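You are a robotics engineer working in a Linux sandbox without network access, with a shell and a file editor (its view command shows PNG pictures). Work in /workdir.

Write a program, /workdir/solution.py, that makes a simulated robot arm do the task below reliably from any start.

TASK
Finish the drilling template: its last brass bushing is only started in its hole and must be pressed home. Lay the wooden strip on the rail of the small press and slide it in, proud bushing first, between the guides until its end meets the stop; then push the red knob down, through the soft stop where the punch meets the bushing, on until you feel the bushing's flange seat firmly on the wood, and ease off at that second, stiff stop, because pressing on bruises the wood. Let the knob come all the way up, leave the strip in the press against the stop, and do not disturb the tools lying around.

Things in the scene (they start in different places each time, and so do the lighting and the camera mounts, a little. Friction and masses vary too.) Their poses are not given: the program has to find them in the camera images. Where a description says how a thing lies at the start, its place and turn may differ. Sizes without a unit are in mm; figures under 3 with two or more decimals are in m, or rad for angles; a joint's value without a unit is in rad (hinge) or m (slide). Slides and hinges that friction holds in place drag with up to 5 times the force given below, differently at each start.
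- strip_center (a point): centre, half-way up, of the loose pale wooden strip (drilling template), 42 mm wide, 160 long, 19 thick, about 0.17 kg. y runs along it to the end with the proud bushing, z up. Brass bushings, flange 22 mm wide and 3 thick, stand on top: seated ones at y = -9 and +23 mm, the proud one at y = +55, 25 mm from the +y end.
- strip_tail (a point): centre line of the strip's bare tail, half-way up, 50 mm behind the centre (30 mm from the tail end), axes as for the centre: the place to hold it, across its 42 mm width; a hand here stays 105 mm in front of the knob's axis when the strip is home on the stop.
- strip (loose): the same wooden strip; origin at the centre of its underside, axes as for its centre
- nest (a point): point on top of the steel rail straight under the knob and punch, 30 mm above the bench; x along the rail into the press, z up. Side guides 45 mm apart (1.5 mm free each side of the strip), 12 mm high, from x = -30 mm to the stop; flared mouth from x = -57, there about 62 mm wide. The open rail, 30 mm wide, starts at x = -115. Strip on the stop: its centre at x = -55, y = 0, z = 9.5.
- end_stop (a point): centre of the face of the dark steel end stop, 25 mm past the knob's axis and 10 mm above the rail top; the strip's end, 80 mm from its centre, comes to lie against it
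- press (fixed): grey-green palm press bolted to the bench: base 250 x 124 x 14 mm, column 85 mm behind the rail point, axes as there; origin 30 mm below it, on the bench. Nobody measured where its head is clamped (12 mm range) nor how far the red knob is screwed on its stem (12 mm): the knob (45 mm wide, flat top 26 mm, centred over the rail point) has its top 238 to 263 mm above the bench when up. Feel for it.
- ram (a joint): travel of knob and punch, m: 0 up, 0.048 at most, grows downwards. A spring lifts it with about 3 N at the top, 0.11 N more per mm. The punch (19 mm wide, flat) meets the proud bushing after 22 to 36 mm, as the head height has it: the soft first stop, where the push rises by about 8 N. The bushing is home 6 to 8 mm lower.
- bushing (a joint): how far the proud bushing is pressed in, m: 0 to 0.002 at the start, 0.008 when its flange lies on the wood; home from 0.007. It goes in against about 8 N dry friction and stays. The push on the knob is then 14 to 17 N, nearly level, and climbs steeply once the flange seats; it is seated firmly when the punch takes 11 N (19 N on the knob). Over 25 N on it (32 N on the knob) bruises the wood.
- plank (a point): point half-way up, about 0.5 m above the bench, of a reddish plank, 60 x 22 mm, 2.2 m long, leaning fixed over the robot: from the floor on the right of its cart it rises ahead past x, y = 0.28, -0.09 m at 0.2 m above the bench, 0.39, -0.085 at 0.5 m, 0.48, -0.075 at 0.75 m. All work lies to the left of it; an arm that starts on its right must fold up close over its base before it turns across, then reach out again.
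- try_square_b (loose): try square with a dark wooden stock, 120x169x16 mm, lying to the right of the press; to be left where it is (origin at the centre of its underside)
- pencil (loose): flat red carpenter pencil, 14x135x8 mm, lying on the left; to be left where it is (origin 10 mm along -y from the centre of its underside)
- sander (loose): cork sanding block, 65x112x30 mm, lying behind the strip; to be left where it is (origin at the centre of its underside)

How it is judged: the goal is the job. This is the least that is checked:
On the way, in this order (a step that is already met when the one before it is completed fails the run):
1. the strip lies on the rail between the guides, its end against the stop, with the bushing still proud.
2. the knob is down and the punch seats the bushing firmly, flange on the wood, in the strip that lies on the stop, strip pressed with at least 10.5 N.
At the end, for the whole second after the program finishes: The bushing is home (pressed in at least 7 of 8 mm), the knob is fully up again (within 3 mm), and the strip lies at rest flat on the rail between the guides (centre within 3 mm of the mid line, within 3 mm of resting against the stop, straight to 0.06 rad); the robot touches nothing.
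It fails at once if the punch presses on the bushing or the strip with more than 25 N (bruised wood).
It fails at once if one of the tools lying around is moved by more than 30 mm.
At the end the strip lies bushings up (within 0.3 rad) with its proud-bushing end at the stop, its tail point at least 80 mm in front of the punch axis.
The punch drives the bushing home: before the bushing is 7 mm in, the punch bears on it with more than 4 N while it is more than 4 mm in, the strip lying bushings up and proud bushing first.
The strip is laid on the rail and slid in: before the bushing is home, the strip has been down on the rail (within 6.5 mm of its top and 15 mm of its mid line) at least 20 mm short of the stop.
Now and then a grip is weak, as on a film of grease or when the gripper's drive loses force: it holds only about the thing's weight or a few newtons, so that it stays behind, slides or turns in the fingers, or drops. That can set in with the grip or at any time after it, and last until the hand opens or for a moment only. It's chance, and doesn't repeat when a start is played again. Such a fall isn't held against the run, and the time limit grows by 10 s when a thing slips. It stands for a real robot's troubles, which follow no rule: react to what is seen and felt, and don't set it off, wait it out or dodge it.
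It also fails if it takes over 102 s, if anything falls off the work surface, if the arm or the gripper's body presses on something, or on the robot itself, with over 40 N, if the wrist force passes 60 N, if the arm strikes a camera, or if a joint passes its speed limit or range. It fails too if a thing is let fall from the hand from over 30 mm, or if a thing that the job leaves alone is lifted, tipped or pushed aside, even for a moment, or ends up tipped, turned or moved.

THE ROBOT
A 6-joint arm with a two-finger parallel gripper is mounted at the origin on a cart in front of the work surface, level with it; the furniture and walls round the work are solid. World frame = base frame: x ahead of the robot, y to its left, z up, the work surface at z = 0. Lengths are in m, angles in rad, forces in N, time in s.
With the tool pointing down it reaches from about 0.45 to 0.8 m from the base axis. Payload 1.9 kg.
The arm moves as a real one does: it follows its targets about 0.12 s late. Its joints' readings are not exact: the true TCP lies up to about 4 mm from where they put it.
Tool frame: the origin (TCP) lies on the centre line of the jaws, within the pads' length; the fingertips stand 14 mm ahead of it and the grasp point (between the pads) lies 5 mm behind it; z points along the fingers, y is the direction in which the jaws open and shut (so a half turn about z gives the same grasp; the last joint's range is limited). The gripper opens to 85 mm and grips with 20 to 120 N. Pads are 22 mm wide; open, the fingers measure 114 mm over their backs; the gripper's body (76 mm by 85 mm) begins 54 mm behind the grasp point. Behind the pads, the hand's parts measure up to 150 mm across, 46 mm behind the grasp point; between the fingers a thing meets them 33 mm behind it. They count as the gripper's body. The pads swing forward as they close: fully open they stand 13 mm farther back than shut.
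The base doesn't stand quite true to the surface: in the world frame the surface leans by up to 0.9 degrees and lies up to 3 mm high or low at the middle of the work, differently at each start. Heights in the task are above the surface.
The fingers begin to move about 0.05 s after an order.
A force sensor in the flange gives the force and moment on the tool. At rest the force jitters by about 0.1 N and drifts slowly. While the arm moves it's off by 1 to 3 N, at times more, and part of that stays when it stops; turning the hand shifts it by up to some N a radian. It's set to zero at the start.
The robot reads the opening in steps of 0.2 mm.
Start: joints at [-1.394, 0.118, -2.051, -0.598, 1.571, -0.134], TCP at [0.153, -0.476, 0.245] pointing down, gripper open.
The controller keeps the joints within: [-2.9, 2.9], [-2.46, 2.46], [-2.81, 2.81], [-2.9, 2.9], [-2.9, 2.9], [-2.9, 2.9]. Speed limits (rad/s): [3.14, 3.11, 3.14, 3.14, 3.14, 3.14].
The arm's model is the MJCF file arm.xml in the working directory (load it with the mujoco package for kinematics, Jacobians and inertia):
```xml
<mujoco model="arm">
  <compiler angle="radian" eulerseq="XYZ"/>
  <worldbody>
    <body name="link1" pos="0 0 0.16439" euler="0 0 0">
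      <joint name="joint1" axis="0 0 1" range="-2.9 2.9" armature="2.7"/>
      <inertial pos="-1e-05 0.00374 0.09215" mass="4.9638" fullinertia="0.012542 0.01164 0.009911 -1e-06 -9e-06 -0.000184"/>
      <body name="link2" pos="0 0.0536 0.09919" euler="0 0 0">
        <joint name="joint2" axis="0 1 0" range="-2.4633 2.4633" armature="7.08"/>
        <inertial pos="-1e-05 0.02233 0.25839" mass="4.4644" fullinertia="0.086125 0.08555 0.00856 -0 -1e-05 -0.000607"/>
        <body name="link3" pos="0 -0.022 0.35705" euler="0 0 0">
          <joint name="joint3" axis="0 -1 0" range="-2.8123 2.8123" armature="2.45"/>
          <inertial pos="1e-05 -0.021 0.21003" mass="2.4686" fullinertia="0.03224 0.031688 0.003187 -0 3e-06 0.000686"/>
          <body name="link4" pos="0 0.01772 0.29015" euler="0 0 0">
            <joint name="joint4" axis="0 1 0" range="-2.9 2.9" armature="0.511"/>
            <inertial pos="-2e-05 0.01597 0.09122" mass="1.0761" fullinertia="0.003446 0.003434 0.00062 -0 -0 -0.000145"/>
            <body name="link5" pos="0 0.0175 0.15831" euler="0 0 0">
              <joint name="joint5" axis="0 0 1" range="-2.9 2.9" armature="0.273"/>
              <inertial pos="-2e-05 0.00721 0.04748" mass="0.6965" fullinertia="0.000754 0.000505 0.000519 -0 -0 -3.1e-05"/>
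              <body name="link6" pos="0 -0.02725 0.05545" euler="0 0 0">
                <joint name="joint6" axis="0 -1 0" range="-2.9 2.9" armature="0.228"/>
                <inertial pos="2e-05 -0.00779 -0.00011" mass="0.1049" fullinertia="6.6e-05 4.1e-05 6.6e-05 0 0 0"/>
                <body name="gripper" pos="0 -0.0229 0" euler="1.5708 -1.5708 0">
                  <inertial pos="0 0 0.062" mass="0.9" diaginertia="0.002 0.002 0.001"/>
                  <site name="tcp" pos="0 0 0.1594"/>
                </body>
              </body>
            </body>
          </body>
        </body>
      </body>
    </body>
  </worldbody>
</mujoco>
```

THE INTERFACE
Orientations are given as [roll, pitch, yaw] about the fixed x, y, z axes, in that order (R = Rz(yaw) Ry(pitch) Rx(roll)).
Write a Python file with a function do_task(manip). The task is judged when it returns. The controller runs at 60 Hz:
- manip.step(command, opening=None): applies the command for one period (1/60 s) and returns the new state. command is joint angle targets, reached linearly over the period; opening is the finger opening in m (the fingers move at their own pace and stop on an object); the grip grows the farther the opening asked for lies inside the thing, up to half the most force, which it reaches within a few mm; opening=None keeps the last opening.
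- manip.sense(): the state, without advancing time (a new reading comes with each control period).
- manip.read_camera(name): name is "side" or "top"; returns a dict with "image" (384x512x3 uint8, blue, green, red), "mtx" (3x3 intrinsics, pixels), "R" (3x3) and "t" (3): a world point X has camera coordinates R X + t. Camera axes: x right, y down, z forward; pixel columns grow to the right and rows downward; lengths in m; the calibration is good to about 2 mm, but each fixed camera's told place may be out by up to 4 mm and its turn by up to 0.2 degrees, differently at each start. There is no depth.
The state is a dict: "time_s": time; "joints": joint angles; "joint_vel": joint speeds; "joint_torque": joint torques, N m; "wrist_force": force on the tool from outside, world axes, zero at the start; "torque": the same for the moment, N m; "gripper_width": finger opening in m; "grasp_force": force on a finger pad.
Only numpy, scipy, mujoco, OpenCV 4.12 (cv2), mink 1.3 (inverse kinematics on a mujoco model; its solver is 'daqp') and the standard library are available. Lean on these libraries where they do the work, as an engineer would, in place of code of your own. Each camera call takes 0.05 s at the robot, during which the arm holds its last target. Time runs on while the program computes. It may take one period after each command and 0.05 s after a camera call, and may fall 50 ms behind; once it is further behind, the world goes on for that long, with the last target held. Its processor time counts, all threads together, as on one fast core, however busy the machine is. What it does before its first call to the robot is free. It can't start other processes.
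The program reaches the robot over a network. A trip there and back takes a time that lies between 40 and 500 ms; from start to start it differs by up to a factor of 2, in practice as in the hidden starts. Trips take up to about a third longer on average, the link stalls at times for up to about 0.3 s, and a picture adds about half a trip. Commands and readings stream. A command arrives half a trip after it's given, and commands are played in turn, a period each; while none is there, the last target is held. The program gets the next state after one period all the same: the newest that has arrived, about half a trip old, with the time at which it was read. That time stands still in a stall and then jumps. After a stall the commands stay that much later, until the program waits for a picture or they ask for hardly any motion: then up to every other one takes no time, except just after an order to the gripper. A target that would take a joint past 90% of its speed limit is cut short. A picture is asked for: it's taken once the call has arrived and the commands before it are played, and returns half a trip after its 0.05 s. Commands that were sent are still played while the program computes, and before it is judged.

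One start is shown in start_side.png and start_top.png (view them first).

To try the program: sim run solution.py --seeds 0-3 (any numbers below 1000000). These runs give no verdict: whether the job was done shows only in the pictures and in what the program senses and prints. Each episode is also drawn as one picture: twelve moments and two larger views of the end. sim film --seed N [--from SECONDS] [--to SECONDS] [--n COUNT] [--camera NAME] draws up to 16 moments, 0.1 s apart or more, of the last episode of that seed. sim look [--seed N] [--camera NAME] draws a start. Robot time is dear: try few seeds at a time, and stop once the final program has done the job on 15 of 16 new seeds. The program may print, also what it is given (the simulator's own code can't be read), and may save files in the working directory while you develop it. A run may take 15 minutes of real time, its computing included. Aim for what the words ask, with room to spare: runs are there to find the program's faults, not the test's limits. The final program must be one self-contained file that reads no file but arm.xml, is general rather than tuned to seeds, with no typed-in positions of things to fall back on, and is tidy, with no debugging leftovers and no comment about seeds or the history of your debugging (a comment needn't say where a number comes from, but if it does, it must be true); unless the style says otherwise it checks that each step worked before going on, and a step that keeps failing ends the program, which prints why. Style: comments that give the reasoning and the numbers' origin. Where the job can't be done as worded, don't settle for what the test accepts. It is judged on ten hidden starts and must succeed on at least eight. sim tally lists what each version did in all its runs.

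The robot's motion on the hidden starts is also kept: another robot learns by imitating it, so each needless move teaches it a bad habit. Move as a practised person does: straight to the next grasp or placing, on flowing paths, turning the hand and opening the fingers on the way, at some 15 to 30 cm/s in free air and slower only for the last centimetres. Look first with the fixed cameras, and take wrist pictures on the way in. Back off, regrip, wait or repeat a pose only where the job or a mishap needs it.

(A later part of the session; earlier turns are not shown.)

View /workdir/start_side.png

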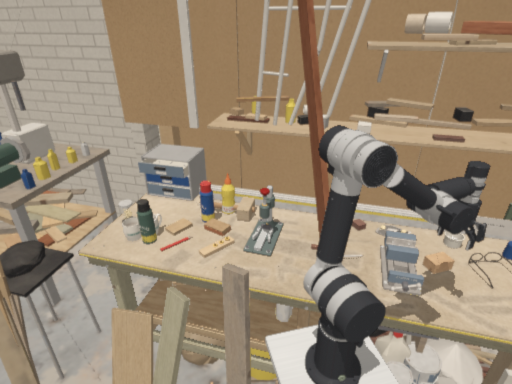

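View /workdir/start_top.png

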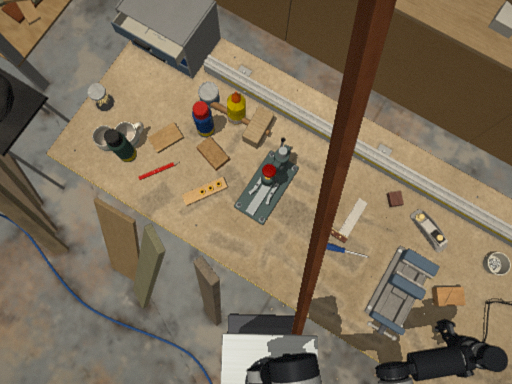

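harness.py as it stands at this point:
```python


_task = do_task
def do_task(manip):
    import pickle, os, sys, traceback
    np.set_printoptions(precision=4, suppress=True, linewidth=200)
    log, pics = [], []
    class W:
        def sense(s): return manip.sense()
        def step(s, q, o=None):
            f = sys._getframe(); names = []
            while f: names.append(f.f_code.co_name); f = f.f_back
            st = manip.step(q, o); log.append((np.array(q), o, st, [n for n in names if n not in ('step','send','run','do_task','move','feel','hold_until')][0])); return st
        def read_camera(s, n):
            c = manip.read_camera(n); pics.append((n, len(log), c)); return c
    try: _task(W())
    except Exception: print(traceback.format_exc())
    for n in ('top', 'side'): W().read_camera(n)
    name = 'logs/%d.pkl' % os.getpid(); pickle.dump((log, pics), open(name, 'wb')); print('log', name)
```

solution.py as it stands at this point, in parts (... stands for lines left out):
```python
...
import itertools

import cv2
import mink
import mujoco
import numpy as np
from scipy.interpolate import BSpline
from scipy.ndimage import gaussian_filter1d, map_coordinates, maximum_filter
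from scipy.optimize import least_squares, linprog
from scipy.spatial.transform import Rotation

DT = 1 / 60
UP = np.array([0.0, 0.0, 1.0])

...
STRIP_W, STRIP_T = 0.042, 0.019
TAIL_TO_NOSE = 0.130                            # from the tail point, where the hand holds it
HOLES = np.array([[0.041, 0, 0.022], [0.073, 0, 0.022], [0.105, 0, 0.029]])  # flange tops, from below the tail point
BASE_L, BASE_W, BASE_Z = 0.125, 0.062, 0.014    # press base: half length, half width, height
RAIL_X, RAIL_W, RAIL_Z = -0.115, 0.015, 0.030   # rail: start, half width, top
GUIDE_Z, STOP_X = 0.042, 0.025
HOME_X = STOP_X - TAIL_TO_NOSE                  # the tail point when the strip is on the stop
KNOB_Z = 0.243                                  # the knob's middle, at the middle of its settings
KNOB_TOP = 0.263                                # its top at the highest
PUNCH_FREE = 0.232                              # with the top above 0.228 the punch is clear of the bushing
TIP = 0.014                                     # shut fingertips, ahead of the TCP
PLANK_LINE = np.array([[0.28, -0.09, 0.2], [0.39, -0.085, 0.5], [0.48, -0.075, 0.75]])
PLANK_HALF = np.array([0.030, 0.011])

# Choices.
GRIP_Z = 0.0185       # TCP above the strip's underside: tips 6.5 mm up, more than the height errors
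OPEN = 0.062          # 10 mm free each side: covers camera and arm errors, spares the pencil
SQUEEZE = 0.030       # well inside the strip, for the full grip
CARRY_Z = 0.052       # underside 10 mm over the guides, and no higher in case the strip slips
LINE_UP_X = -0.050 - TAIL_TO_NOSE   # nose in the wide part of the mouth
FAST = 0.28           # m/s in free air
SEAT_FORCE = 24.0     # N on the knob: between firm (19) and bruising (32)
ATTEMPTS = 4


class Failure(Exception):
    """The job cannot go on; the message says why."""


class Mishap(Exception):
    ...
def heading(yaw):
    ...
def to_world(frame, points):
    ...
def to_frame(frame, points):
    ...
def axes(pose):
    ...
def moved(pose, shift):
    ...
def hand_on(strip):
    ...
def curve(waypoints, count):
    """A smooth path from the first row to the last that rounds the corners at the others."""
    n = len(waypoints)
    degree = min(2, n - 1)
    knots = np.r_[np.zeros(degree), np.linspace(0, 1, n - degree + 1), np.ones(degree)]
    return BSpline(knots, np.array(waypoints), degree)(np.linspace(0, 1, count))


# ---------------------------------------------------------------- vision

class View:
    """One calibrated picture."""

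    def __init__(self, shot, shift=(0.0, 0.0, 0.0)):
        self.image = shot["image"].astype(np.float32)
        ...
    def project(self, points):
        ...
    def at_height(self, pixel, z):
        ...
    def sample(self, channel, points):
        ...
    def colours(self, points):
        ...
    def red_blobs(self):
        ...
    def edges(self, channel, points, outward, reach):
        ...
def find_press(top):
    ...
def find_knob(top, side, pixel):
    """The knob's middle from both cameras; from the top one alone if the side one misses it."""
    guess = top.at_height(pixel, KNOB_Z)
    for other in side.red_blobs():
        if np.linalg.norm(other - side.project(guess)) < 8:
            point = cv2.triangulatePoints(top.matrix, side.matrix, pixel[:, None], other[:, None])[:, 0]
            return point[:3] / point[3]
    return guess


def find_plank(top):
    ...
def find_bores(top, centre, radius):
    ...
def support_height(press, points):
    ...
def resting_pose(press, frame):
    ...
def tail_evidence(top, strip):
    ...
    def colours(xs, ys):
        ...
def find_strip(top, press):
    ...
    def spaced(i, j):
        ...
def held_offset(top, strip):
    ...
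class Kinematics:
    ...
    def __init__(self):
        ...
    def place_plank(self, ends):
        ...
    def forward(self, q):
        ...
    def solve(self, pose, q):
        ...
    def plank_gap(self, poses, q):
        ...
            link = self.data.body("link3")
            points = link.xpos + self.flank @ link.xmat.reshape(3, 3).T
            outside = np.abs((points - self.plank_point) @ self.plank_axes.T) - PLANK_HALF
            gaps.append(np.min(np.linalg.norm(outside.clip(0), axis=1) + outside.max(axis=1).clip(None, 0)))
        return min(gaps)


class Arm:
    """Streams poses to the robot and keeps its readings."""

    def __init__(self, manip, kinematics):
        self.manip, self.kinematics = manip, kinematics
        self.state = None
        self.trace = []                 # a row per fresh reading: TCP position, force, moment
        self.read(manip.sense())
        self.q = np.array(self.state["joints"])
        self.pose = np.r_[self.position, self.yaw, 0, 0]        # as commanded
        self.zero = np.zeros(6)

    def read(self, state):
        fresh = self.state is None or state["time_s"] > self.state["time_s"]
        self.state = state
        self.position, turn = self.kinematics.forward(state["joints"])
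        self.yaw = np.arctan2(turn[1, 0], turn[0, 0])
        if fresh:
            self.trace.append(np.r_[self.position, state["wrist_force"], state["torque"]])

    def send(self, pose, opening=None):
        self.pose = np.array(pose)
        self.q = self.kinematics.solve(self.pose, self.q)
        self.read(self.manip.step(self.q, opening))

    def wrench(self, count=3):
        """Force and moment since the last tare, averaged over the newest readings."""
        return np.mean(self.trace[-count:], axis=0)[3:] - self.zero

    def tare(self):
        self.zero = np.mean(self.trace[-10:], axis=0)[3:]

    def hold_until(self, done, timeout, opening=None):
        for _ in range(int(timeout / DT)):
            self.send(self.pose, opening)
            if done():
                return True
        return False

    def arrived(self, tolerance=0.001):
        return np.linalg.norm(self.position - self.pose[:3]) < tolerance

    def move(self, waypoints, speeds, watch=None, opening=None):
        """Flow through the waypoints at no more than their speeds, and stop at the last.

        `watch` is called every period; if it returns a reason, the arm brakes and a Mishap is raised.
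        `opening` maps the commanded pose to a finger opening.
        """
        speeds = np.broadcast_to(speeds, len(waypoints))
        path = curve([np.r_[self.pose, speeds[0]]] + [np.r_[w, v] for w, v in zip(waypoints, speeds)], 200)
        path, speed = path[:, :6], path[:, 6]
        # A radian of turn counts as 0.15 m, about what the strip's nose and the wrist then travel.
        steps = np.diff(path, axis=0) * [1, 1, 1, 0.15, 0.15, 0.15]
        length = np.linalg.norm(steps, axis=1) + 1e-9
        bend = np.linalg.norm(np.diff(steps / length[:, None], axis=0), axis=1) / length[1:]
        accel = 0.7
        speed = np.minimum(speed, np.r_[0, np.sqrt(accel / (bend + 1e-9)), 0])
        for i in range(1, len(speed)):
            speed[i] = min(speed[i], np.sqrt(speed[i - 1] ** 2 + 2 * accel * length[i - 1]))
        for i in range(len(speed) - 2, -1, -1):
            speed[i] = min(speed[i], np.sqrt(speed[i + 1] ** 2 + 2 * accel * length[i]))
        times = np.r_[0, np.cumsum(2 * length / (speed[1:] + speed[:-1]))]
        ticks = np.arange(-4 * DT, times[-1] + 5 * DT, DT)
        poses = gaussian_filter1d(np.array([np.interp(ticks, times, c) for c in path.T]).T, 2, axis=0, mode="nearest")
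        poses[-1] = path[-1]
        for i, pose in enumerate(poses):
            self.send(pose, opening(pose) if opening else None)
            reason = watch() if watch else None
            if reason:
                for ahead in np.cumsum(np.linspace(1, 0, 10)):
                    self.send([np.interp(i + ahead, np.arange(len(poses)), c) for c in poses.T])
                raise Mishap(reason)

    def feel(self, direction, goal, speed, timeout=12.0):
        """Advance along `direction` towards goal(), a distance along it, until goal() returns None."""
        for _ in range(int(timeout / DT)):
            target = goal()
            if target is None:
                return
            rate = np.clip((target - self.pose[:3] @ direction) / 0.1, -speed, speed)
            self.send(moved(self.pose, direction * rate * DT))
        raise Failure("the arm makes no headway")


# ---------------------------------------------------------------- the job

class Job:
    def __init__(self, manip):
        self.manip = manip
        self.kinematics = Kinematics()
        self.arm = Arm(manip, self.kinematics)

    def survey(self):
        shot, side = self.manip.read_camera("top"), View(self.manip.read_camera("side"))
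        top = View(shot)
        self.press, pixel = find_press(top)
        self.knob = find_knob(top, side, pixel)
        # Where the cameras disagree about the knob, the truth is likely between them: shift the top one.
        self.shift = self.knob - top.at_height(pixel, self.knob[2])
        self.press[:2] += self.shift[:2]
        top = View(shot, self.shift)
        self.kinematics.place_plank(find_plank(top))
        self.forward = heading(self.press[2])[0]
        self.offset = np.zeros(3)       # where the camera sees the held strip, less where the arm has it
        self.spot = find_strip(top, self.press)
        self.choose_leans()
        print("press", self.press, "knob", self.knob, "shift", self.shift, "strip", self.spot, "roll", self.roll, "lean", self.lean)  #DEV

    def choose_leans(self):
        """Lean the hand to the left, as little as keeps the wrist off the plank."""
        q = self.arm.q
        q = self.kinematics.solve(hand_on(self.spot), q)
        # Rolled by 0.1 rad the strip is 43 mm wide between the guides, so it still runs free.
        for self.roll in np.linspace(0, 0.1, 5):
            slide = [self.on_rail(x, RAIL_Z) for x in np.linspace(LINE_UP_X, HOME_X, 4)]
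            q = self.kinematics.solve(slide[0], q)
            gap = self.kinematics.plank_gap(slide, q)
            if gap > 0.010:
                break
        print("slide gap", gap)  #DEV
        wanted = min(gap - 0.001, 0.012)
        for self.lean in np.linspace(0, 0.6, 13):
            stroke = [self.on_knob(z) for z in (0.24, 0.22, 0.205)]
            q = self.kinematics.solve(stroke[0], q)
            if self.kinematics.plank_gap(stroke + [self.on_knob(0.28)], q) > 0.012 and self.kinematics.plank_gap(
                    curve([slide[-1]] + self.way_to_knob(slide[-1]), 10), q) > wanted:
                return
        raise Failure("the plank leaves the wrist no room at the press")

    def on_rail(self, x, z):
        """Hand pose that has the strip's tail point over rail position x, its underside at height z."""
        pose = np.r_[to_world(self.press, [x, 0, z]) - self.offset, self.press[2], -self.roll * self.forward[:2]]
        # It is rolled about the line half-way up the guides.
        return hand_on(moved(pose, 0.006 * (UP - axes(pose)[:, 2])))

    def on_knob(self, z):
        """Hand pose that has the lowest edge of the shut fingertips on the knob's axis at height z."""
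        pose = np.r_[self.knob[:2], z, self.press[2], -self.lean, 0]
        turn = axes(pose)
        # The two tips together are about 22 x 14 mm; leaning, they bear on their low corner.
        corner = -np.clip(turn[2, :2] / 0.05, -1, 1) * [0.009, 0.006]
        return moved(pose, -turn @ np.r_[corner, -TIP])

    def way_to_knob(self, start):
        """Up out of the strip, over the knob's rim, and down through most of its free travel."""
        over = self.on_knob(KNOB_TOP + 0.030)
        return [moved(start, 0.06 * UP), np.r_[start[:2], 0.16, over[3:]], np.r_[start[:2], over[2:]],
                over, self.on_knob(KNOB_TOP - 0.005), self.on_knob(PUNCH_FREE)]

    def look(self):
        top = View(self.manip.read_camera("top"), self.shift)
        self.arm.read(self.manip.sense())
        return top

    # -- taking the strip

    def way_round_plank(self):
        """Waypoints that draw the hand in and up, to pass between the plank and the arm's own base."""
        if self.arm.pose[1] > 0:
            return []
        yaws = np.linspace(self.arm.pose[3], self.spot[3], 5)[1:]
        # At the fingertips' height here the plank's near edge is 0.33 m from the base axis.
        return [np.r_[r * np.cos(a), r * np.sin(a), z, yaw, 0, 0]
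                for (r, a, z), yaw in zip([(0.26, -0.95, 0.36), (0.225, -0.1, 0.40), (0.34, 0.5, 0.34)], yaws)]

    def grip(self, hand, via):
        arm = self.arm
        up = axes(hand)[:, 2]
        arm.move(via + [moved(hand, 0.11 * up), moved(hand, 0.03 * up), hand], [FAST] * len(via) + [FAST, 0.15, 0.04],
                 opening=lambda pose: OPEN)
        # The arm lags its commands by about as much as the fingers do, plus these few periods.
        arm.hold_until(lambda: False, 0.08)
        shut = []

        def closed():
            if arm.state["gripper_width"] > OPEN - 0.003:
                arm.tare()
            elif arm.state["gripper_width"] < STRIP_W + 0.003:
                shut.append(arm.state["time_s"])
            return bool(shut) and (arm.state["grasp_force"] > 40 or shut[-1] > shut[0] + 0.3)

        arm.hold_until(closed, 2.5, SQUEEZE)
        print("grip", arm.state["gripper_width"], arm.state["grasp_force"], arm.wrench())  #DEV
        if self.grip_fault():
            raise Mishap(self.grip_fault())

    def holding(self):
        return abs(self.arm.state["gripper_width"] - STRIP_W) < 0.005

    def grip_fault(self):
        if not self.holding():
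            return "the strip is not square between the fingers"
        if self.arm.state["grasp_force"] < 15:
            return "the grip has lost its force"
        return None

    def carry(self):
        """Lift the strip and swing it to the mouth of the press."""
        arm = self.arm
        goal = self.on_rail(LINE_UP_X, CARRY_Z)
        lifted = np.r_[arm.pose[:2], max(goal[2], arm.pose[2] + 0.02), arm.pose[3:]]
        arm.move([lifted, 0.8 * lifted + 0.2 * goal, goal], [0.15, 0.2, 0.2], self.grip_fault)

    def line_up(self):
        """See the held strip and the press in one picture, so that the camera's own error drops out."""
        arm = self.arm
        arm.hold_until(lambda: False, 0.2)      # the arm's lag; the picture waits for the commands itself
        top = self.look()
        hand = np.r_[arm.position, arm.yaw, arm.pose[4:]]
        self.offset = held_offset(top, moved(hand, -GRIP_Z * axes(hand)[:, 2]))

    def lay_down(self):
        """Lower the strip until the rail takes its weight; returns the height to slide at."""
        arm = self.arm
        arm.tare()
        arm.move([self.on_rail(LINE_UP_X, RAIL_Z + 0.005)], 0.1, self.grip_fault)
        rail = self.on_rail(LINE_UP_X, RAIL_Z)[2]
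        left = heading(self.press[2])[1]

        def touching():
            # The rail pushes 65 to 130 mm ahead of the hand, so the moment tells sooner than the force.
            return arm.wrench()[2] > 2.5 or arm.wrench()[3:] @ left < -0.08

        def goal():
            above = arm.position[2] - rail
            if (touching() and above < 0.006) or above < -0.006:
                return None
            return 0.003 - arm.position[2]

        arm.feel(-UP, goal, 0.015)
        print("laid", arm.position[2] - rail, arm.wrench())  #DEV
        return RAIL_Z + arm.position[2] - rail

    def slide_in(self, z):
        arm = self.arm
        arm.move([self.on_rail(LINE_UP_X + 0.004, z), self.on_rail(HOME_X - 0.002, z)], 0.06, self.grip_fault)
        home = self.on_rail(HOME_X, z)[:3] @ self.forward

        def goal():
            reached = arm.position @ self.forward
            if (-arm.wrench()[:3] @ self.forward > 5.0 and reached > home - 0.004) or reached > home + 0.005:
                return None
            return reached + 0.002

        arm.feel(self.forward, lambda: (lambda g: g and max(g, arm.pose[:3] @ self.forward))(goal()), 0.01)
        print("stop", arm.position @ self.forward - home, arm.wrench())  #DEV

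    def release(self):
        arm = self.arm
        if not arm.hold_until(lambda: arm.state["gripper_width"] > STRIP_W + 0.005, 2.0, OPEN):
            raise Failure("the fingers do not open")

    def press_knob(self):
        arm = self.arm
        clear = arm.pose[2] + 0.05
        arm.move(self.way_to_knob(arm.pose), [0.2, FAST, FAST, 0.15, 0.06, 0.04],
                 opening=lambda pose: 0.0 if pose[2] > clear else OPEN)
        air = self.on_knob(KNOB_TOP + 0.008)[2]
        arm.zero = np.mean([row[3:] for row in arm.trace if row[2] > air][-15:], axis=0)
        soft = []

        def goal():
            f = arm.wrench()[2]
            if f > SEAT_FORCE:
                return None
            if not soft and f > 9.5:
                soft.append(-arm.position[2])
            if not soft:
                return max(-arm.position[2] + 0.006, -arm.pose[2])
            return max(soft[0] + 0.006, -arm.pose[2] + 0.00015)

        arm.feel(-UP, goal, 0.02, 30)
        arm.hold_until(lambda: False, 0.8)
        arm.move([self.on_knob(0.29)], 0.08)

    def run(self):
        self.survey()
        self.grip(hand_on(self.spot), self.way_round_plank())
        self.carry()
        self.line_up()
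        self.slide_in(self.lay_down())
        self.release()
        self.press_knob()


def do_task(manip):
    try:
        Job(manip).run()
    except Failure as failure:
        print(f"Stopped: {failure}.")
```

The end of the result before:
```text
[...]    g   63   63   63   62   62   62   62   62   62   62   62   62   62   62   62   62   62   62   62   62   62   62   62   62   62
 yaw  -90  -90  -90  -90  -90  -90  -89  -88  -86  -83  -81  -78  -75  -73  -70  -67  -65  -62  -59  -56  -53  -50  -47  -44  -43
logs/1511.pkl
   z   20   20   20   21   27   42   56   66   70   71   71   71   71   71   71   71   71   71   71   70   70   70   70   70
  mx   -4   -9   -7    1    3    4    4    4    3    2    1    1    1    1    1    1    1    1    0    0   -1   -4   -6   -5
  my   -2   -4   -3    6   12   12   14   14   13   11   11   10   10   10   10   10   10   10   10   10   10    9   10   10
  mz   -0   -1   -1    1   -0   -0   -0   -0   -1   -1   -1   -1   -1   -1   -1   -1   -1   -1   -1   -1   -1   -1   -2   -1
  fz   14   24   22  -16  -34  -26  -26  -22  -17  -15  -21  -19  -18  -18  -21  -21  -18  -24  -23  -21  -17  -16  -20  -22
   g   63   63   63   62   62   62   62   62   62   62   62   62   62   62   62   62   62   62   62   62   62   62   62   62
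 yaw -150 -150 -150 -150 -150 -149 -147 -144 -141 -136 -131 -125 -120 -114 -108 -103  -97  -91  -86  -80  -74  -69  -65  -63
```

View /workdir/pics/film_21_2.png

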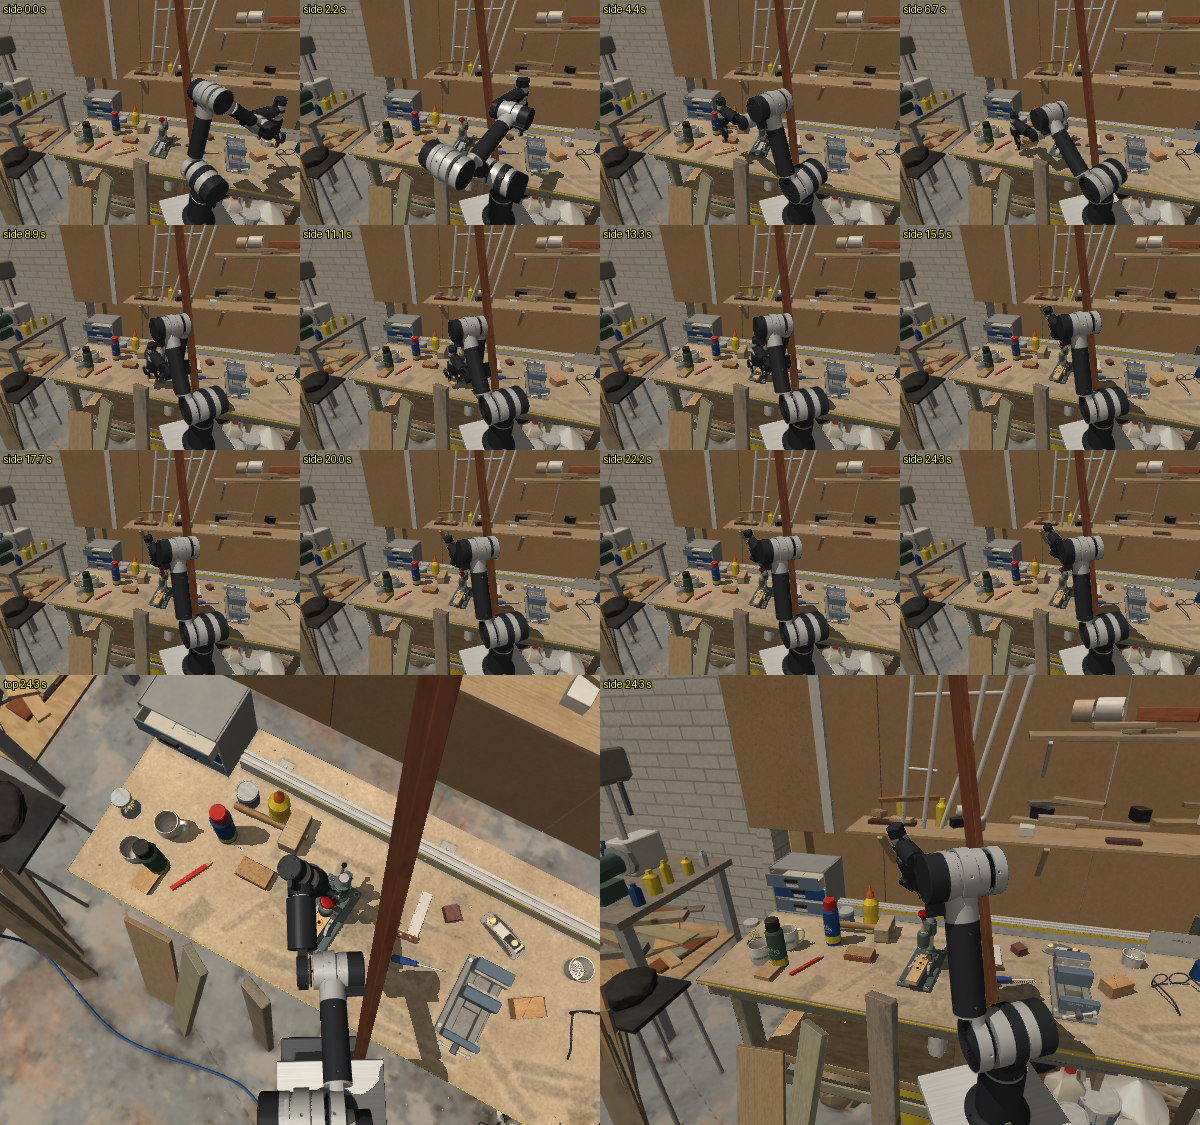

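```bash
cd /workdir; python3 - <<'E'
s=open('solution.py').read()
a=s.index("class Arm:")
s=s[:a]+'''class Arm:
    """Streams poses to the robot and keeps its readings."""

    def __init__(self, manip, kinematics):
        self.manip, self.kinematics = manip, kinematics
        self.state = None
        self.trace = []                 # a row per fresh reading: TCP position, force, moment
        self.read(manip.sense())
        self.q = np.array(self.state["joints"])
        self.pose = np.r_[self.position, self.yaw, 0, 0]        # as commanded
        self.zero = np.zeros(6)
        self.lags = []                  # times from a command to the reading that shows it

    def read(self, state):
        fresh = self.state is None or state["time_s"] > self.state["time_s"]
        self.state = state
        self.position, turn = self.kinematics.forward(state["joints"])
        self.yaw = np.arctan2(turn[1, 0], turn[0, 0])
        if fresh:
            self.trace.append(np.r_[self.position, state["wrist_force"], state["torque"]])

    def send(self, pose, opening=None):
        self.pose = np.array(pose)
        self.q = self.kinematics.solve(self.pose, self.q)
        self.read(self.manip.step(self.q, opening))

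    def wrench(self, count=3):
        """Force and moment since the last tare, averaged over the newest readings."""
        return np.mean(self.trace[-count:], axis=0)[3:] - self.zero

    def tare(self):
        self.zero = np.mean(self.trace[-10:], axis=0)[3:]

    def hold(self, timeout, until=None, opening=None):
        """Keep the pose; tells whether `until` came true in time."""
        for _ in range(round(timeout / DT)):
            self.send(self.pose, opening)
            if until and until():
                return True
        return False

    def move(self, waypoints, speeds, watch=None, opening=None):
        """Flow past the waypoints at no more than their speeds, and stop at the last.

        `watch` is called every period; if it returns a reason, the arm brakes and a Mishap is raised.
        `opening` maps the commanded pose to a finger opening.
        """
        poses = timed_path([self.pose] + list(waypoints), np.broadcast_to(speeds, len(waypoints)))
        for i, pose in enumerate(poses):
            self.send(pose, opening(pose) if opening else None)
            if i > 1.5 / DT:
                self.lags.append(DT * np.linalg.norm(poses[i::-1, :3] - self.position, axis=1).argmin())
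            reason = watch() if watch else None
            if reason:
                for ahead in np.cumsum(np.linspace(1, 0, 10)):
                    self.send([np.interp(i + ahead, np.arange(len(poses)), c) for c in poses.T])
                raise Mishap(reason)

    def feel(self, direction, plan, timeout, give=0.0):
        """Advance along `direction` until plan() returns None; tells whether it did in time.

        Until then plan() returns how far along the direction the command may go, and how fast.
        The hand yields to sideways force at `give` m/s per N.
        """
        for _ in range(round(timeout / DT)):
            step = plan()
            if step is None:
                return True
            limit, speed = step
            advance = np.clip((limit - self.pose[:3] @ direction) / 0.1, 0, speed)
            force = self.wrench()[:3]
            sideways = force - (force @ direction) * direction
            self.send(moved(self.pose, (advance * direction + give * sideways) * DT))
        return False


# ---------------------------------------------------------------- the job

class Job:
    def __init__(self, manip):
        self.manip = manip
        self.kinematics = Kinematics()
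        self.arm = Arm(manip, self.kinematics)

        shot, side = manip.read_camera("top"), View(manip.read_camera("side"))
        top = View(shot)
        self.press, pixel = find_press(top)
        self.forward, self.left, _ = heading(self.press[2])
        self.knob, self.knob_in_side = find_knob(top, side, pixel)
        # Where the cameras disagree about the knob, the truth is likely between them: shift the top one.
        self.shift = self.knob - top.at_height(pixel, self.knob[2])
        self.press[:2] += self.shift[:2]
        top = View(shot, self.shift)
        self.kinematics.place_plank(find_plank(top))
        self.spot = find_strip(top, self.press)     # also a free, flat place to put it back after a slip
        self.offset = np.zeros(3)                   # where the camera sees the held strip, less where the arm has it
        self.roll = self.lean = 0.0
        self.choose_leans()
        print("press", self.press, "knob", self.knob, "shift", self.shift, "strip", self.spot, "roll", self.roll, "lean", self.lean)  #DEV

    def look(self):
        top = View(self.manip.read_camera("top"), self.shift)
        self.arm.read(self.manip.sense())
        return top

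    # -- poses and paths

    def choose_leans(self):
        """Lean the hand to the left, as little as keeps the wrist 10 mm and more off the plank."""
        q = self.kinematics.solve(hand_on(self.spot), self.arm.q)
        # Rolled by 0.12 rad the strip takes up 43.2 mm between the guides, so it still runs free.
        for self.roll in np.linspace(0, 0.12, 7):
            slide = [self.on_rail(x, RAIL_Z) for x in np.linspace(LINE_UP_X, HOME_X, 4)]
            q = self.kinematics.solve(slide[0], q)
            gap = self.kinematics.plank_gap(slide, q)
            if gap > 0.010:
                break
        print("slide gap", gap)  #DEV
        for self.lean in np.linspace(0, 0.6, 13):
            way = curve([slide[-1]] + self.way_to_knob(slide[-1])[0], 12)
            stroke = [self.on_knob(z) for z in np.linspace(KNOB_TOP + 0.03, 0.205, 4)]
            if (gap > 0 and self.kinematics.plank_gap(stroke, q) > 0.015
                    and self.kinematics.plank_gap(way, q) > min(gap - 0.002, 0.012)):
                return
        raise Failure("the plank leaves the wrist no room at the press")

    def on_rail(self, x, z):
        """Hand pose that has the strip's tail point over rail position x, its underside at height z."""
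        pose = np.r_[to_world(self.press, [x, 0, z]) - self.offset, self.press[2], -self.roll * self.forward[:2]]
        # It is rolled about the line half-way up the guides.
        return hand_on(moved(pose, 0.006 * (UP - axes(pose)[:, 2])))

    def on_knob(self, z):
        """Hand pose that has the lowest edge of the shut fingertips on the knob's axis at height z."""
        # Across the rail the held strip has shown how camera and arm disagree; along it the grip hides that.
        axis = self.knob - (self.offset @ self.left) * self.left
        pose = np.r_[axis[:2], z, self.press[2], -self.lean, 0]
        turn = axes(pose)
        # The two tips together are about 22 x 14 mm; leaning, they bear on their low corner.
        corner = -np.clip(turn[2, :2] / 0.05, -1, 1) * [0.009, 0.006]
        return moved(pose, -turn @ np.r_[corner, -TIP])

    def way_round_plank(self):
        """Waypoints that draw the hand in and up, to pass between the plank and the arm's own base."""
        if self.arm.pose[1] > 0:
            return []
        yaws = np.linspace(self.arm.pose[3], self.spot[3], 5)[1:]
        # Radius, bearing, height. At the fingertips' height the plank's near edge is 0.33 m from the base axis.
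        return [np.r_[r * np.cos(a), r * np.sin(a), z, yaw, 0, 0]
                for (r, a, z), yaw in zip([(0.26, -0.95, 0.36), (0.225, -0.1, 0.40), (0.34, 0.5, 0.34)], yaws)]

    def way_to_knob(self, start):
        """Waypoints and speeds: up, over the knob's rim, and down through the free part of its travel."""
        over = self.on_knob(KNOB_TOP + 0.030)
        way = [(np.r_[start[:2], over[2:]], FAST), (over, 0.15),
               (self.on_knob(KNOB_TOP - 0.005), 0.06), (self.on_knob(PUNCH_FREE), 0.04)]
        if start[2] < 0.1:      # straight up off the strip before leaning
            way = [(moved(start, 0.06 * UP), 0.2), (np.r_[start[:2], 0.16, over[3:]], FAST)] + way
        return tuple(map(list, zip(*way)))

    # -- taking the strip to the stop

    def reach(self, hand, via=()):
        """Come down on the strip's tail, setting the fingers on the way."""
        up = axes(hand)[:, 2]
        self.arm.move([*via, moved(hand, 0.11 * up), moved(hand, 0.03 * up), hand],
                      [FAST] * len(via) + [FAST, 0.15, 0.04], opening=lambda pose: OPEN)

    def holding(self):
        return abs(self.arm.state["gripper_width"] - STRIP_W) < 0.005

    def lost(self):
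        return None if self.holding() else "the strip is not square between the fingers"

    def weak(self):
        return "the grip has no force" if self.arm.state["grasp_force"] < 15 else None

    def close(self):
        arm = self.arm
        arm.hold(0.08)      # the arm lags its commands by this much more than the fingers do
        met = []

        def closed():
            if arm.state["gripper_width"] > OPEN - 0.003:
                arm.tare()
            elif arm.state["gripper_width"] < STRIP_W + 0.003:
                met.append(arm.state["time_s"])
            return bool(met) and (arm.state["grasp_force"] > 40 or met[-1] > met[0] + 0.3)

        arm.hold(2.5, closed, SQUEEZE)
        print("grip", arm.state["gripper_width"], arm.state["grasp_force"])  #DEV
        if self.lost() or self.weak():
            raise Mishap(self.lost() or self.weak())

    def release(self):
        arm = self.arm
        arm.hold(DT, opening=OPEN)
        if not arm.hold(2.5, lambda: arm.state["gripper_width"] > STRIP_W + 0.006):
            raise Failure("the fingers do not open")

    def carry(self):
        """Lift the strip and swing it to the mouth of the press, feeling for its weight."""
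        arm = self.arm
        start, goal = arm.pose, self.on_rail(LINE_UP_X, CARRY_Z)
        # Its centre hangs 50 mm ahead of the hand: 0.083 N m, which goes when the nose sinks.
        usual, yaw = 0.083, arm.yaw

        def watch():
            nonlocal usual, yaw
            if arm.position[2] > start[2] + 0.012:
                _, nose_down, twist = heading(arm.yaw) @ arm.wrench(8)[3:]
                drift = 0.2 * abs(arm.yaw - yaw)    # the sensor's offset turns with the hand
                usual, yaw = usual + np.clip(nose_down - usual, -drift, drift), arm.yaw
                if nose_down < usual - 0.06:
                    return "the strip's nose has sunk"
                if abs(twist) > 0.25:
                    return "the strip has caught on something"
            return self.lost() or self.weak()

        lifted = np.r_[start[:2], max(goal[2], start[2] + 0.02), start[3:]]
        swung = np.r_[(0.8 * lifted + 0.2 * goal)[:2], lifted[2], (0.8 * lifted + 0.2 * goal)[3:]]
        arm.move([lifted, swung, goal], [0.15, 0.2, 0.2], watch)

    def seen_offset(self):
        """Look at the strip between the fingers: how far is it from where the arm has it?"""
        arm = self.arm
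        arm.hold(0.2)       # the arm's lag; the picture waits for the commands by itself
        top = self.look()
        hand = np.r_[arm.position, arm.yaw, arm.pose[4:]]
        return held_offset(top, moved(hand, -GRIP_Z * axes(hand)[:, 2]))

    def lay_down(self):
        """Lower the strip until the rail takes its weight; returns the height to slide it at."""
        arm = self.arm
        arm.tare()
        arm.move([self.on_rail(LINE_UP_X, RAIL_Z + 0.005)], 0.1, self.lost)
        rail = self.on_rail(LINE_UP_X, RAIL_Z)[2]

        def touching():
            # The rail pushes 65 to 130 mm ahead of the hand, so the moment tells sooner than the force.
            return arm.wrench()[2] > 2.5 or arm.wrench()[3:] @ self.left < -0.08

        def plan():
            above = arm.position[2] - rail
            if (touching() and above < 0.0065) or above < -0.007 or self.lost():
                return None
            return max(0.003 - arm.position[2], -rail - 0.002), 0.012

        if not arm.feel(-UP, plan, 8.0) or self.lost():
            raise Mishap(self.lost() or "the strip does not come down on the rail")
        print("laid", arm.position[2] - rail, arm.wrench())  #DEV
        # The touch is felt about 1 mm late. A strip that yields in the fingers gives none: trust the drawing.
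        return RAIL_Z + (arm.position[2] - rail + 0.001 if touching() else 0.0)

    def slide_in(self, z):
        """Slide the strip to the stop; tells whether the stop was felt where it should be."""
        arm = self.arm
        home = self.on_rail(HOME_X, z)[:3] @ self.forward

        def short():
            return home - arm.position @ self.forward

        def resistance():
            return -arm.wrench()[:3] @ self.forward

        def jammed():
            return "the strip jams in the guides" if resistance() > 15 and short() > 0.006 else None

        x = HOME_X - short()
        if x < HOME_X - 0.008:
            arm.move([self.on_rail(x + 0.003, z), self.on_rail(HOME_X - 0.003, z)], 0.07,
                     lambda: self.lost() or jammed())
        dragging = []       # the rail's friction and the sensor's offset, just before the stop

        def at_stop():
            return short() < 0.006 and resistance() > np.median(dragging[-20:] or [0.0]) + 4.0

        def plan():
            if short() > 0.006:
                dragging.append(resistance())
            if at_stop() or short() < -0.004 or self.lost() or jammed():
                return None
            return arm.position @ self.forward + 0.002, 0.01

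        if not arm.feel(self.forward, plan, 8.0) or self.lost() or jammed():
            raise Mishap(self.lost() or "the strip jams in the guides")
        print("stop", -short(), at_stop(), arm.wrench())  #DEV
        felt = at_stop()
        # Take back the push, or the hand would spring forward as it lets go.
        arm.send(moved(arm.pose, self.forward * ((arm.position - arm.pose[:3]) @ self.forward) / 2))
        return felt

    # -- after a mishap

    def put_back(self):
        """Take the strip back to where it lay and set it down."""
        arm = self.arm
        hand = hand_on(self.spot)
        way = [np.r_[hand[:2], arm.pose[2], hand[3:]]]
        x, y, _ = to_frame(self.press, arm.pose[:3])
        if abs(y) < 0.02 and x > LINE_UP_X - 0.02:      # out of the mouth first
            out = self.on_rail(LINE_UP_X - 0.025, CARRY_Z)
            way = [np.r_[out[:2], arm.pose[2:]], out, np.r_[hand[:2], out[2], hand[3:]]]
        arm.move(way + [moved(hand, 0.012 * UP)], [0.15] * len(way) + [0.06], self.lost)
        arm.tare()
        # A sunken nose meets the bench first and is turned level by it, which takes up to about 8 N.
        arm.feel(-UP, lambda: None if arm.position[2] < hand[2] + 0.003 or arm.wrench()[2] > 12
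                 else (min(0.006 - arm.position[2], -hand[2]), 0.03), 4.0)

    def find_again(self):
        """Take the open hand out of the camera's way and find the strip."""
        arm = self.arm
        x, y, _ = to_frame(self.press, arm.pose[:3])
        places = [np.array([0.24, 0.14, 0.34, arm.pose[3], 0, 0])]      # folded over the base: hides nothing
        if abs(y) < 0.02 and x > RAIL_X - 0.04:                         # it lies in the press: a step aside will do
            places.insert(0, np.r_[to_world(self.press, [-0.14, 0.11, 0.18]), arm.pose[3], 0, 0])
        for place in places:
            rise = moved(arm.pose, 0.05 * UP)
            arm.move([rise, np.r_[rise[0], rise[1] + 0.04, max(0.17, rise[2]), place[3:]], place], FAST)
            arm.hold(0.1)
            try:
                return find_strip(self.look(), self.press)
            except Failure:
                if place is places[-1]:
                    raise

    def recover(self):
        """Let go in a safe place; returns the strip's pose, or None if it is ready between the fingers."""
        arm = self.arm
        if self.holding() and np.linalg.norm(arm.pose[:3] - self.gripped_at[:3]) > 0.003:
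            try:
                self.put_back()
            except Mishap as mishap:
                print(f"On the way back: {mishap}.")
        held = self.holding()
        self.release()
        if held and not self.in_guides(arm.pose):
            try:
                if abs(self.seen_offset() @ heading(arm.yaw)[0]) < 0.010:
                    return None
            except Mishap:
                pass
        return self.find_again()

    def in_guides(self, pose):
        """Whether a strip with its tail point here lies on the rail, nose between the guides."""
        x, y, _ = to_frame(self.press, pose[:3])
        return x > RAIL_X - 0.04 and abs(y) < 0.010 and abs(pose[3] - self.press[2]) < 0.1

    def load(self):
        """Get the strip to lie on the rail against the stop, with the fingers open."""
        arm = self.arm
        strip, via = self.spot, self.way_round_plank()
        for _ in range(ATTEMPTS):
            try:
                inside = strip is not None and self.in_guides(strip)
                if inside:
                    self.offset = (self.offset @ self.left) * self.left
                    self.reach(self.on_rail(to_frame(self.press, strip[:3])[0], RAIL_Z))
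                elif strip is not None:
                    if np.linalg.norm((strip[:3] - self.knob)[:2]) < 0.09:
                        raise Failure("the strip's tail lies too near the press's head for the hand")
                    self.reach(hand_on(strip), via)
                self.gripped_at, via = arm.pose, []
                self.close()
                if not inside:
                    self.carry()
                    # Strip and press in one camera's view: its own error and the arm's drop out.
                    self.offset = self.seen_offset()
                felt = self.slide_in(RAIL_Z + 0.001 if inside else self.lay_down())
                self.release()
                if felt:
                    return
                print("The stop was not felt; looking.")
                strip = self.find_again()
            except Mishap as mishap:
                print(f"Mishap: {mishap}.")
                strip = self.recover()
            print("now", strip, strip is not None and to_frame(self.press, strip[:3]), arm.state["time_s"])  #DEV
            if strip is not None and self.in_guides(strip) and to_frame(self.press, strip[:3])[0] > HOME_X - 0.0015:
                return
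        raise Failure(f"the strip is not on the stop after {ATTEMPTS} tries")

    # -- pressing

    def press_knob(self):
        """Push the knob through the soft stop until the flange seats, then let it up."""
        arm = self.arm
        clear = arm.pose[2] + 0.05
        arm.move(*self.way_to_knob(arm.pose), opening=lambda pose: 0.0 if pose[2] > clear else None)
        air = self.on_knob(KNOB_TOP + 0.008)[2]
        first = max(i for i, row in enumerate(arm.trace) if row[2] > air)
        arm.zero = np.mean(arm.trace[first - 20:first], axis=0)[3:]
        delay = np.median(arm.lags) + 0.3       # allowing for a stall of the link
        lowest = self.on_knob(0.198)[2]         # the flange seats with the knob's top above 0.208

        def stroke():
            """Depth of the soft stop, travel past it, the punch's force, and the force it should reach."""
            rows = np.array(arm.trace[first:])
            depth, force = -rows[:, 2], uniform_filter1d(rows[:, 5] - arm.zero[2], 3)
            soft = depth[force < SOFT_STOP].max()
            # Measured from the spring's force just above the soft stop, the sensor's offset drops out.
            before = force[(depth <= soft) & (depth > soft - 0.005)]
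            punch = force - np.median(before) - 0.3 - SPRING_RATE * (depth - soft)
            sliding = punch[(depth > soft + 0.001) & (depth < soft + 0.005)]
            # A tight bushing needs more than usual to slide, and the seat must be told from that.
            goal = np.clip(np.median(sliding) + 3.0, SEAT_FORCE, MOST_FORCE) if len(sliding) else MOST_FORCE
            return soft, depth[-1] - soft, punch[-1], goal

        def plan():
            soft, _, punch, goal = stroke()
            if punch > goal or arm.position[2] < lowest:
                return None
            # The seat is 6 mm or more past the soft stop, and the arm yields 3 mm before the force matters.
            if -arm.pose[2] < soft + 0.0085:
                return soft + 0.009, 0.025
            # From there, so slowly that the commands still under way cannot add more force than is missing.
            return np.inf, min(goal + 2.0 - punch, 7.0) / (ARM_STIFFNESS * delay)

        # The arm flexes outwards under the load; yielding keeps that off the knob's stem.
        finished = arm.feel(-UP, plan, 30.0, give=0.0001)
        _, travel, punch, goal = stroke()
        print("pressed", stroke(), "delay", delay, arm.wrench())  #DEV
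        arm.move([moved(arm.pose, 0.01 * UP), self.on_knob(KNOB_TOP + 0.030)], [0.03, 0.12])
        if not finished or punch < goal:
            raise Failure("the punch met no firm stop")
        if travel < 0.005:
            raise Failure(f"the bushing stuck after {travel * 1000:.1f} mm at {punch:.0f} N; more would bruise the wood")

    def check_knob_up(self):
        """The side camera should see the knob as high as at the start; a pixel there is about 5 mm."""
        self.arm.hold(0.2)
        if self.knob_in_side is None:
            return
        for pixel in View(self.manip.read_camera("side")).red_blobs():
            across, down = pixel - self.knob_in_side
            print("knob", across, down) if abs(across) < 2 else None  #DEV
            if abs(across) < 2 and 1 < down < 12:
                raise Failure("the knob has not come all the way up")


def do_task(manip):
    try:
        job = Job(manip)
        job.load()
        job.press_knob()
        job.check_knob_up()
        print("The bushing is seated and the strip lies on the stop.")
    except Failure as failure:
        print(f"Stopped: {failure}.")
'''
s=s.replace('''# ---------------------------------------------------------------- vision''','''def timed_path(waypoints, speeds):
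    """A pose per period along the curve through the waypoints, from rest to rest, within the speeds."""
    path = curve(np.c_[waypoints, np.r_[speeds[0], speeds]], 200)
    path, speed = path[:, :6], path[:, 6]
    # A radian of turn counts as 0.15 m, about what the strip's nose and the wrist then travel.
    steps = np.diff(path, axis=0) * [1, 1, 1, 0.15, 0.15, 0.15]
    length = np.linalg.norm(steps, axis=1) + 1e-9
    bend = np.linalg.norm(np.diff(steps / length[:, None], axis=0), axis=1) / length[1:]
    speed = np.minimum(speed, np.r_[0, np.sqrt(ACCELERATION / (bend + 1e-9)), 0])
    for i in range(1, len(speed)):
        speed[i] = min(speed[i], np.sqrt(speed[i - 1] ** 2 + 2 * ACCELERATION * length[i - 1]))
    for i in range(len(speed) - 2, -1, -1):
        speed[i] = min(speed[i], np.sqrt(speed[i + 1] ** 2 + 2 * ACCELERATION * length[i]))
    times = np.r_[0, np.cumsum(2 * length / (speed[1:] + speed[:-1]))]
    ticks = np.arange(-4 * DT, times[-1] + 5 * DT, DT)
    poses = gaussian_filter1d(np.array([np.interp(ticks, times, c) for c in path.T]).T, 2, axis=0, mode="nearest")
    poses[-1] = path[-1]
    return poses


# ---------------------------------------------------------------- vision''')
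s=s.replace("map_coordinates, maximum_filter","map_coordinates, maximum_filter, uniform_filter1d")
s=s.replace('''SEAT_FORCE = 24.0     # N on the knob: between firm (19) and bruising (32)
''','''ACCELERATION = 0.7    # m/s^2
SOFT_STOP = 9.5       # N on the knob: the spring alone takes at most 7, with the bushing 14 or more
SEAT_FORCE = 15.0     # N on the punch: firm is 11, and the arm adds 2 to 4 before it has turned back
MOST_FORCE = 20.0     # N on the punch for a tight bushing: 25 bruises
ARM_STIFFNESS = 7000  # N/m of the arm against the seated knob, measured
''')
s=s.replace("PUNCH_FREE = 0.232                              # with the top above 0.228 the punch is clear of the bushing\n","PUNCH_FREE = 0.228                              # with its top above this the punch is clear of the bushing\nSPRING_RATE = 110.0                             # N/m\n")
s=s.replace('''    """The knob's middle from both cameras; from the top one alone if the side one misses it."""''','''    """The knob's middle from both cameras and its pixel in the side one, which may miss it."""''')
s=s.replace("            return point[:3] / point[3]\n    return guess","            return point[:3] / point[3], other\n    return guess, None")
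s=s.replace("        self.roll = self.lean = 0.0\n","        self.gripped_at = None\n        self.roll = self.lean = 0.0\n")
open('solution.py','w').write(s)
E
cat > sumr.py <<'E'
import sys,pickle,numpy as np,solution as S,itertools
k=S.Kinematics()
for f in sys.argv[1:]:
    log,_=pickle.load(open(f,'rb'));o=[]
    for n,g in itertools.groupby(log,key=lambda r:r[3]):
        g=list(g);F=np.array([r[2]['wrist_force'] for r in g]);F=F-F[0]*(n not in('release',));o.append('%s %.1fs %.0fN'%(n,len(g)/60,np.linalg.norm(F,axis=1).max()))
    P=[r[2] for r in log if r[3]=='press_knob']
    if P:
        Fz=np.array([s['wrist_force'][2] for s in P]);z=np.array([k.forward(s['joints'])[0][2] for s in P]);o.append('Fz max %.1f air %.1f'%(np.convolve(Fz,np.ones(2)/2).max(),Fz[-5:].mean()))
    print(f,' | '.join(o))
E
sed -i "s/'feel','hold_until'/'feel','hold'/" harness.py; rm logs/*; cat solution.py harness.py > dev.py; sim run dev.py --seeds 4-9 | grep -v drawn; python3 sumr.py logs/*
```

```text
seed 4: ran (22.63 s, 0.06 s of it while the program computed)
  peaks (forces smoothed over 0.04 s; joint_speed as a share of its limit): {'wrist_N': 26.2, 'joint_speed': 0.42}
  printed:
    slide gap 0.029087012550766674
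    press [ 0.637   0.0257 -0.6258] knob [0.6381 0.0278 0.2505] shift [0.0001 0.0002 0.    ] strip [ 0.6324  0.2981 -0.     -1.1939  0.      0.    ] roll 0.0 lean 0.3
    grip 0.040768 61.82640194892883
    held [[-0.6, 2.6, 0.0], [-0.2, 3.7, -0.0]]
    laid 0.0016859269272685717 [-0.4352  0.2309  2.7506 -0.0219 -0.0481  0.0019]
    stop -0.002456017345928263 True [-4.0386  3.3715  0.2742  0.5341  0.6207 -0.0328]
    pressed (np.float64(-0.2459852414679855), np.float64(0.0075595910249940945), np.float64(15.214493125657702), np.float64(15.0)) delay 0.55 [-4.7936  3.7257 23.546  -0.3907  0.9695 -0.2524]
    knob 0.17992424242424931 0.03598484848484418
    The bushing is seated and the strip lies on the stop.
    log logs/1675.pkl
seed 5: ran (21.92 s, 0.05 s of it while the program computed)
  peaks (forces smoothed over 0.04 s; joint_speed as a share of its limit): {'wrist_N': 27.32, 'joint_speed': 0.44}
  printed:
    slide gap 0.051764773177005695
    press [ 0.5984  0.0691 -0.5382] knob [0.5974 0.067  0.2462] shift [ 0.      0.0001 -0.    ] strip [ 0.6009  0.3495 -0.     -1.4448  0.      0.    ] roll 0.0 lean 0.0
    grip 0.040572 61.175293922424316
    held [[0.0, 2.3, 0.0], [-0.1, 2.2, -0.0]]
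    laid -0.0013363525665431586 [-0.2379 -0.0309  2.0599 -0.0154 -0.1017 -0.0003]
    stop -0.0016613164279861148 True [-3.7655  2.2614  0.6748  0.3625  0.523   0.0019]
    pressed (np.float64(-0.24289902361810034), np.float64(0.007403617452360317), np.float64(15.87360754462155), np.float64(15.685791018934886)) delay 0.5666666666666667 [-6.8918  5.1711 23.2603  1.1424  1.4057  0.0175]
    knob 0.009999999999990905 0.10214285714286575
    The bushing is seated and the strip lies on the stop.
    log logs/1676.pkl
seed 6: ran (25.54 s, 0.07 s of it while the program computed)
  peaks (forces smoothed over 0.04 s; joint_speed as a share of its limit): {'wrist_N': 25.13, 'joint_speed': 0.42}
  printed:
    slide gap 0.01008841018045387
    press [ 0.6326 -0.0072 -0.5007] knob [ 0.6344 -0.007   0.2537] shift [ 0.0002  0.0006 -0.    ] strip [ 0.5192  0.2548 -0.     -0.5994  0.      0.    ] roll 0.04 lean 0.44999999999999996
    grip 0.040768 63.245147466659546
    held [[1.0, 0.1, 0.0], [1.2, -0.1, -0.0]]
    laid 0.0006509800293437173 [-0.5573  0.8149  3.194  -0.0076 -0.0589  0.0062]
    stop -0.0006460816658989121 True [-4.3617  2.2875  1.256   0.3019  0.6014 -0.004 ]
    pressed (np.float64(-0.2486804157425231), np.float64(0.008630872134617745), np.float64(15.05096356607023), np.float64(15.0)) delay 0.7166666666666667 [-1.6947  4.226  23.6341 -1.0666  0.4512 -0.165 ]
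    The bushing is seated and the strip lies on the stop.
    log logs/1678.pkl
seed 7: ran (23.4 s)
  peaks (forces smoothed over 0.04 s; joint_speed as a share of its limit): {'wrist_N': 25.68, 'joint_speed': 0.42}
  printed:
    slide gap 0.09512488312537049
    press [ 0.6462  0.1379 -0.5592] knob [0.6432 0.1361 0.2366] shift [ 0.0002  0.0007 -0.    ] strip [ 0.605   0.3736 -0.     -1.2141  0.      0.    ] roll 0.0 lean 0.0
    grip 0.040768 61.883305753581226
    held [[3.1, -0.5, -0.0], [2.7, -1.2, 0.0]]
    laid 0.0005766799494676123 [ 0.0495 -0.1364  1.2097 -0.029  -0.0843 -0.0169]
    stop -0.002233107471639073 True [-3.8877  1.709   0.5099  0.3308  0.6359 -0.0027]
    pressed (np.float64(-0.24052831375099648), np.float64(0.007732255237212909), np.float64(15.224746058763207), np.float64(15.183036295297812)) delay 0.5833333333333333 [-5.4101  4.0393 21.9833  0.9023  1.1402  0.0244]
    knob -0.3701442841287417 0.5954495005549347
    The bushing is seated and the strip lies on the stop.
    log logs/1679.pkl
seed 8: ran (24.49 s)
  peaks (forces smoothed over 0.04 s; joint_speed as a share of its limit): {'wrist_N': 25.44, 'joint_speed': 0.42}
  printed:
    slide gap 0.05597029618935553
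    press [ 0.6111  0.0962 -0.3373] knob [0.6113 0.0972 0.2406] shift [-0.0004 -0.0014  0.    ] strip [ 0.5952  0.3898 -0.     -1.4396  0.      0.    ] roll 0.0 lean 0.0
    grip 0.040572 62.62884020805359
    held [[-2.2, 2.7, 0.0], [-2.1, 1.7, -0.0]]
    laid 0.0006881515349315137 [-0.3925 -0.2     2.5151 -0.0182 -0.0725  0.009 ]
    stop -0.0019898422380563163 True [-4.195   1.377   0.4312  0.2881  0.6605 -0.0432]
    pressed (np.float64(-0.23477782976934708), np.float64(0.007984369183218876), np.float64(15.435814460039738), np.float64(15.421668595150585)) delay 0.7333333333333334 [-4.5495  0.3133 22.9323  0.0962  0.8923 -0.0019]
    knob -0.17132867132869478 0.45454545454546746
    The bushing is seated and the strip lies on the stop.
    log logs/1712.pkl
seed 9: ran (24.52 s, 0.06 s of it while the program computed)
  peaks (forces smoothed over 0.04 s; joint_speed as a share of its limit): {'wrist_N': 25.16, 'joint_speed': 0.44}
  printed:
    slide gap 0.011907329631652695
    press [ 0.6957  0.0186 -0.3426] knob [0.7018 0.0192 0.2377] shift [ 0.0005  0.0015 -0.    ] strip [ 0.6073  0.2824 -0.     -1.4772  0.      0.    ] roll 0.06 lean 0.3
    grip 0.040572 57.63684341076839
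    held [[7.1, 0.9, 0.0], [7.0, 0.1, -0.0]]
    laid 0.0019550451212370923 [-0.2151 -0.0873  2.5539  0.0016 -0.0849  0.004 ]
    stop -0.0011243123283586343 True [-4.01    5.7953  5.7372  1.1848  0.6353  0.5769]
    pressed (np.float64(-0.2431339803877468), np.float64(0.00854904794760139), np.float64(15.00859917238163), np.float64(15.0)) delay 0.5666666666666667 [-3.5055  3.5419 23.2826 -0.4669  0.6904 -0.1841]
    The bushing is seated and the strip lies on the stop.
    log logs/1716.pkl
6 run
logs/1675.pkl reach 5.1s 2N | close 0.6s 16N | carry 2.0s 6N | seen_offset 0.2s 1N | lay_down 1.1s 4N | slide_in 1.8s 6N | release 0.2s 7N | press_knob 8.8s 28N | check_knob_up 0.2s 1N | Fz max 27.4 air 0.3
logs/1676.pkl reach 5.1s 2N | close 0.4s 19N | carry 2.2s 13N | seen_offset 0.2s 1N | lay_down 1.4s 2N | slide_in 1.9s 7N | release 0.2s 10N | press_knob 7.7s 28N | check_knob_up 0.2s 1N | Fz max 26.9 air -0.4
logs/1678.pkl reach 4.8s 3N | close 0.5s 25N | carry 1.7s 5N | seen_offset 0.2s 2N | lay_down 1.1s 4N | slide_in 2.0s 8N | release 0.2s 12N | press_knob 12.3s 26N | check_knob_up 0.2s 1N | Fz max 25.1 air -1.3
logs/1679.pkl reach 5.2s 3N | close 0.5s 13N | carry 1.8s 20N | seen_offset 0.2s 1N | lay_down 1.3s 2N | slide_in 2.0s 5N | release 0.4s 9N | press_knob 8.9s 27N | check_knob_up 0.2s 1N | Fz max 25.8 air -0.5
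logs/1712.pkl reach 5.2s 2N | close 0.6s 17N | carry 2.4s 10N | seen_offset 0.2s 2N | lay_down 1.1s 3N | slide_in 2.1s 6N | release 0.2s 13N | press_knob 10.0s 27N | check_knob_up 0.2s 1N | Fz max 25.9 air -0.6
logs/1716.pkl reach 5.0s 3N | close 0.4s 8N | carry 2.1s 14N | seen_offset 0.2s 1N | lay_down 1.0s 3N | slide_in 1.9s 31N | release 0.2s 25N | press_knob 10.8s 26N | check_knob_up 0.2s 1N | Fz max 25.3 air -1.3
```

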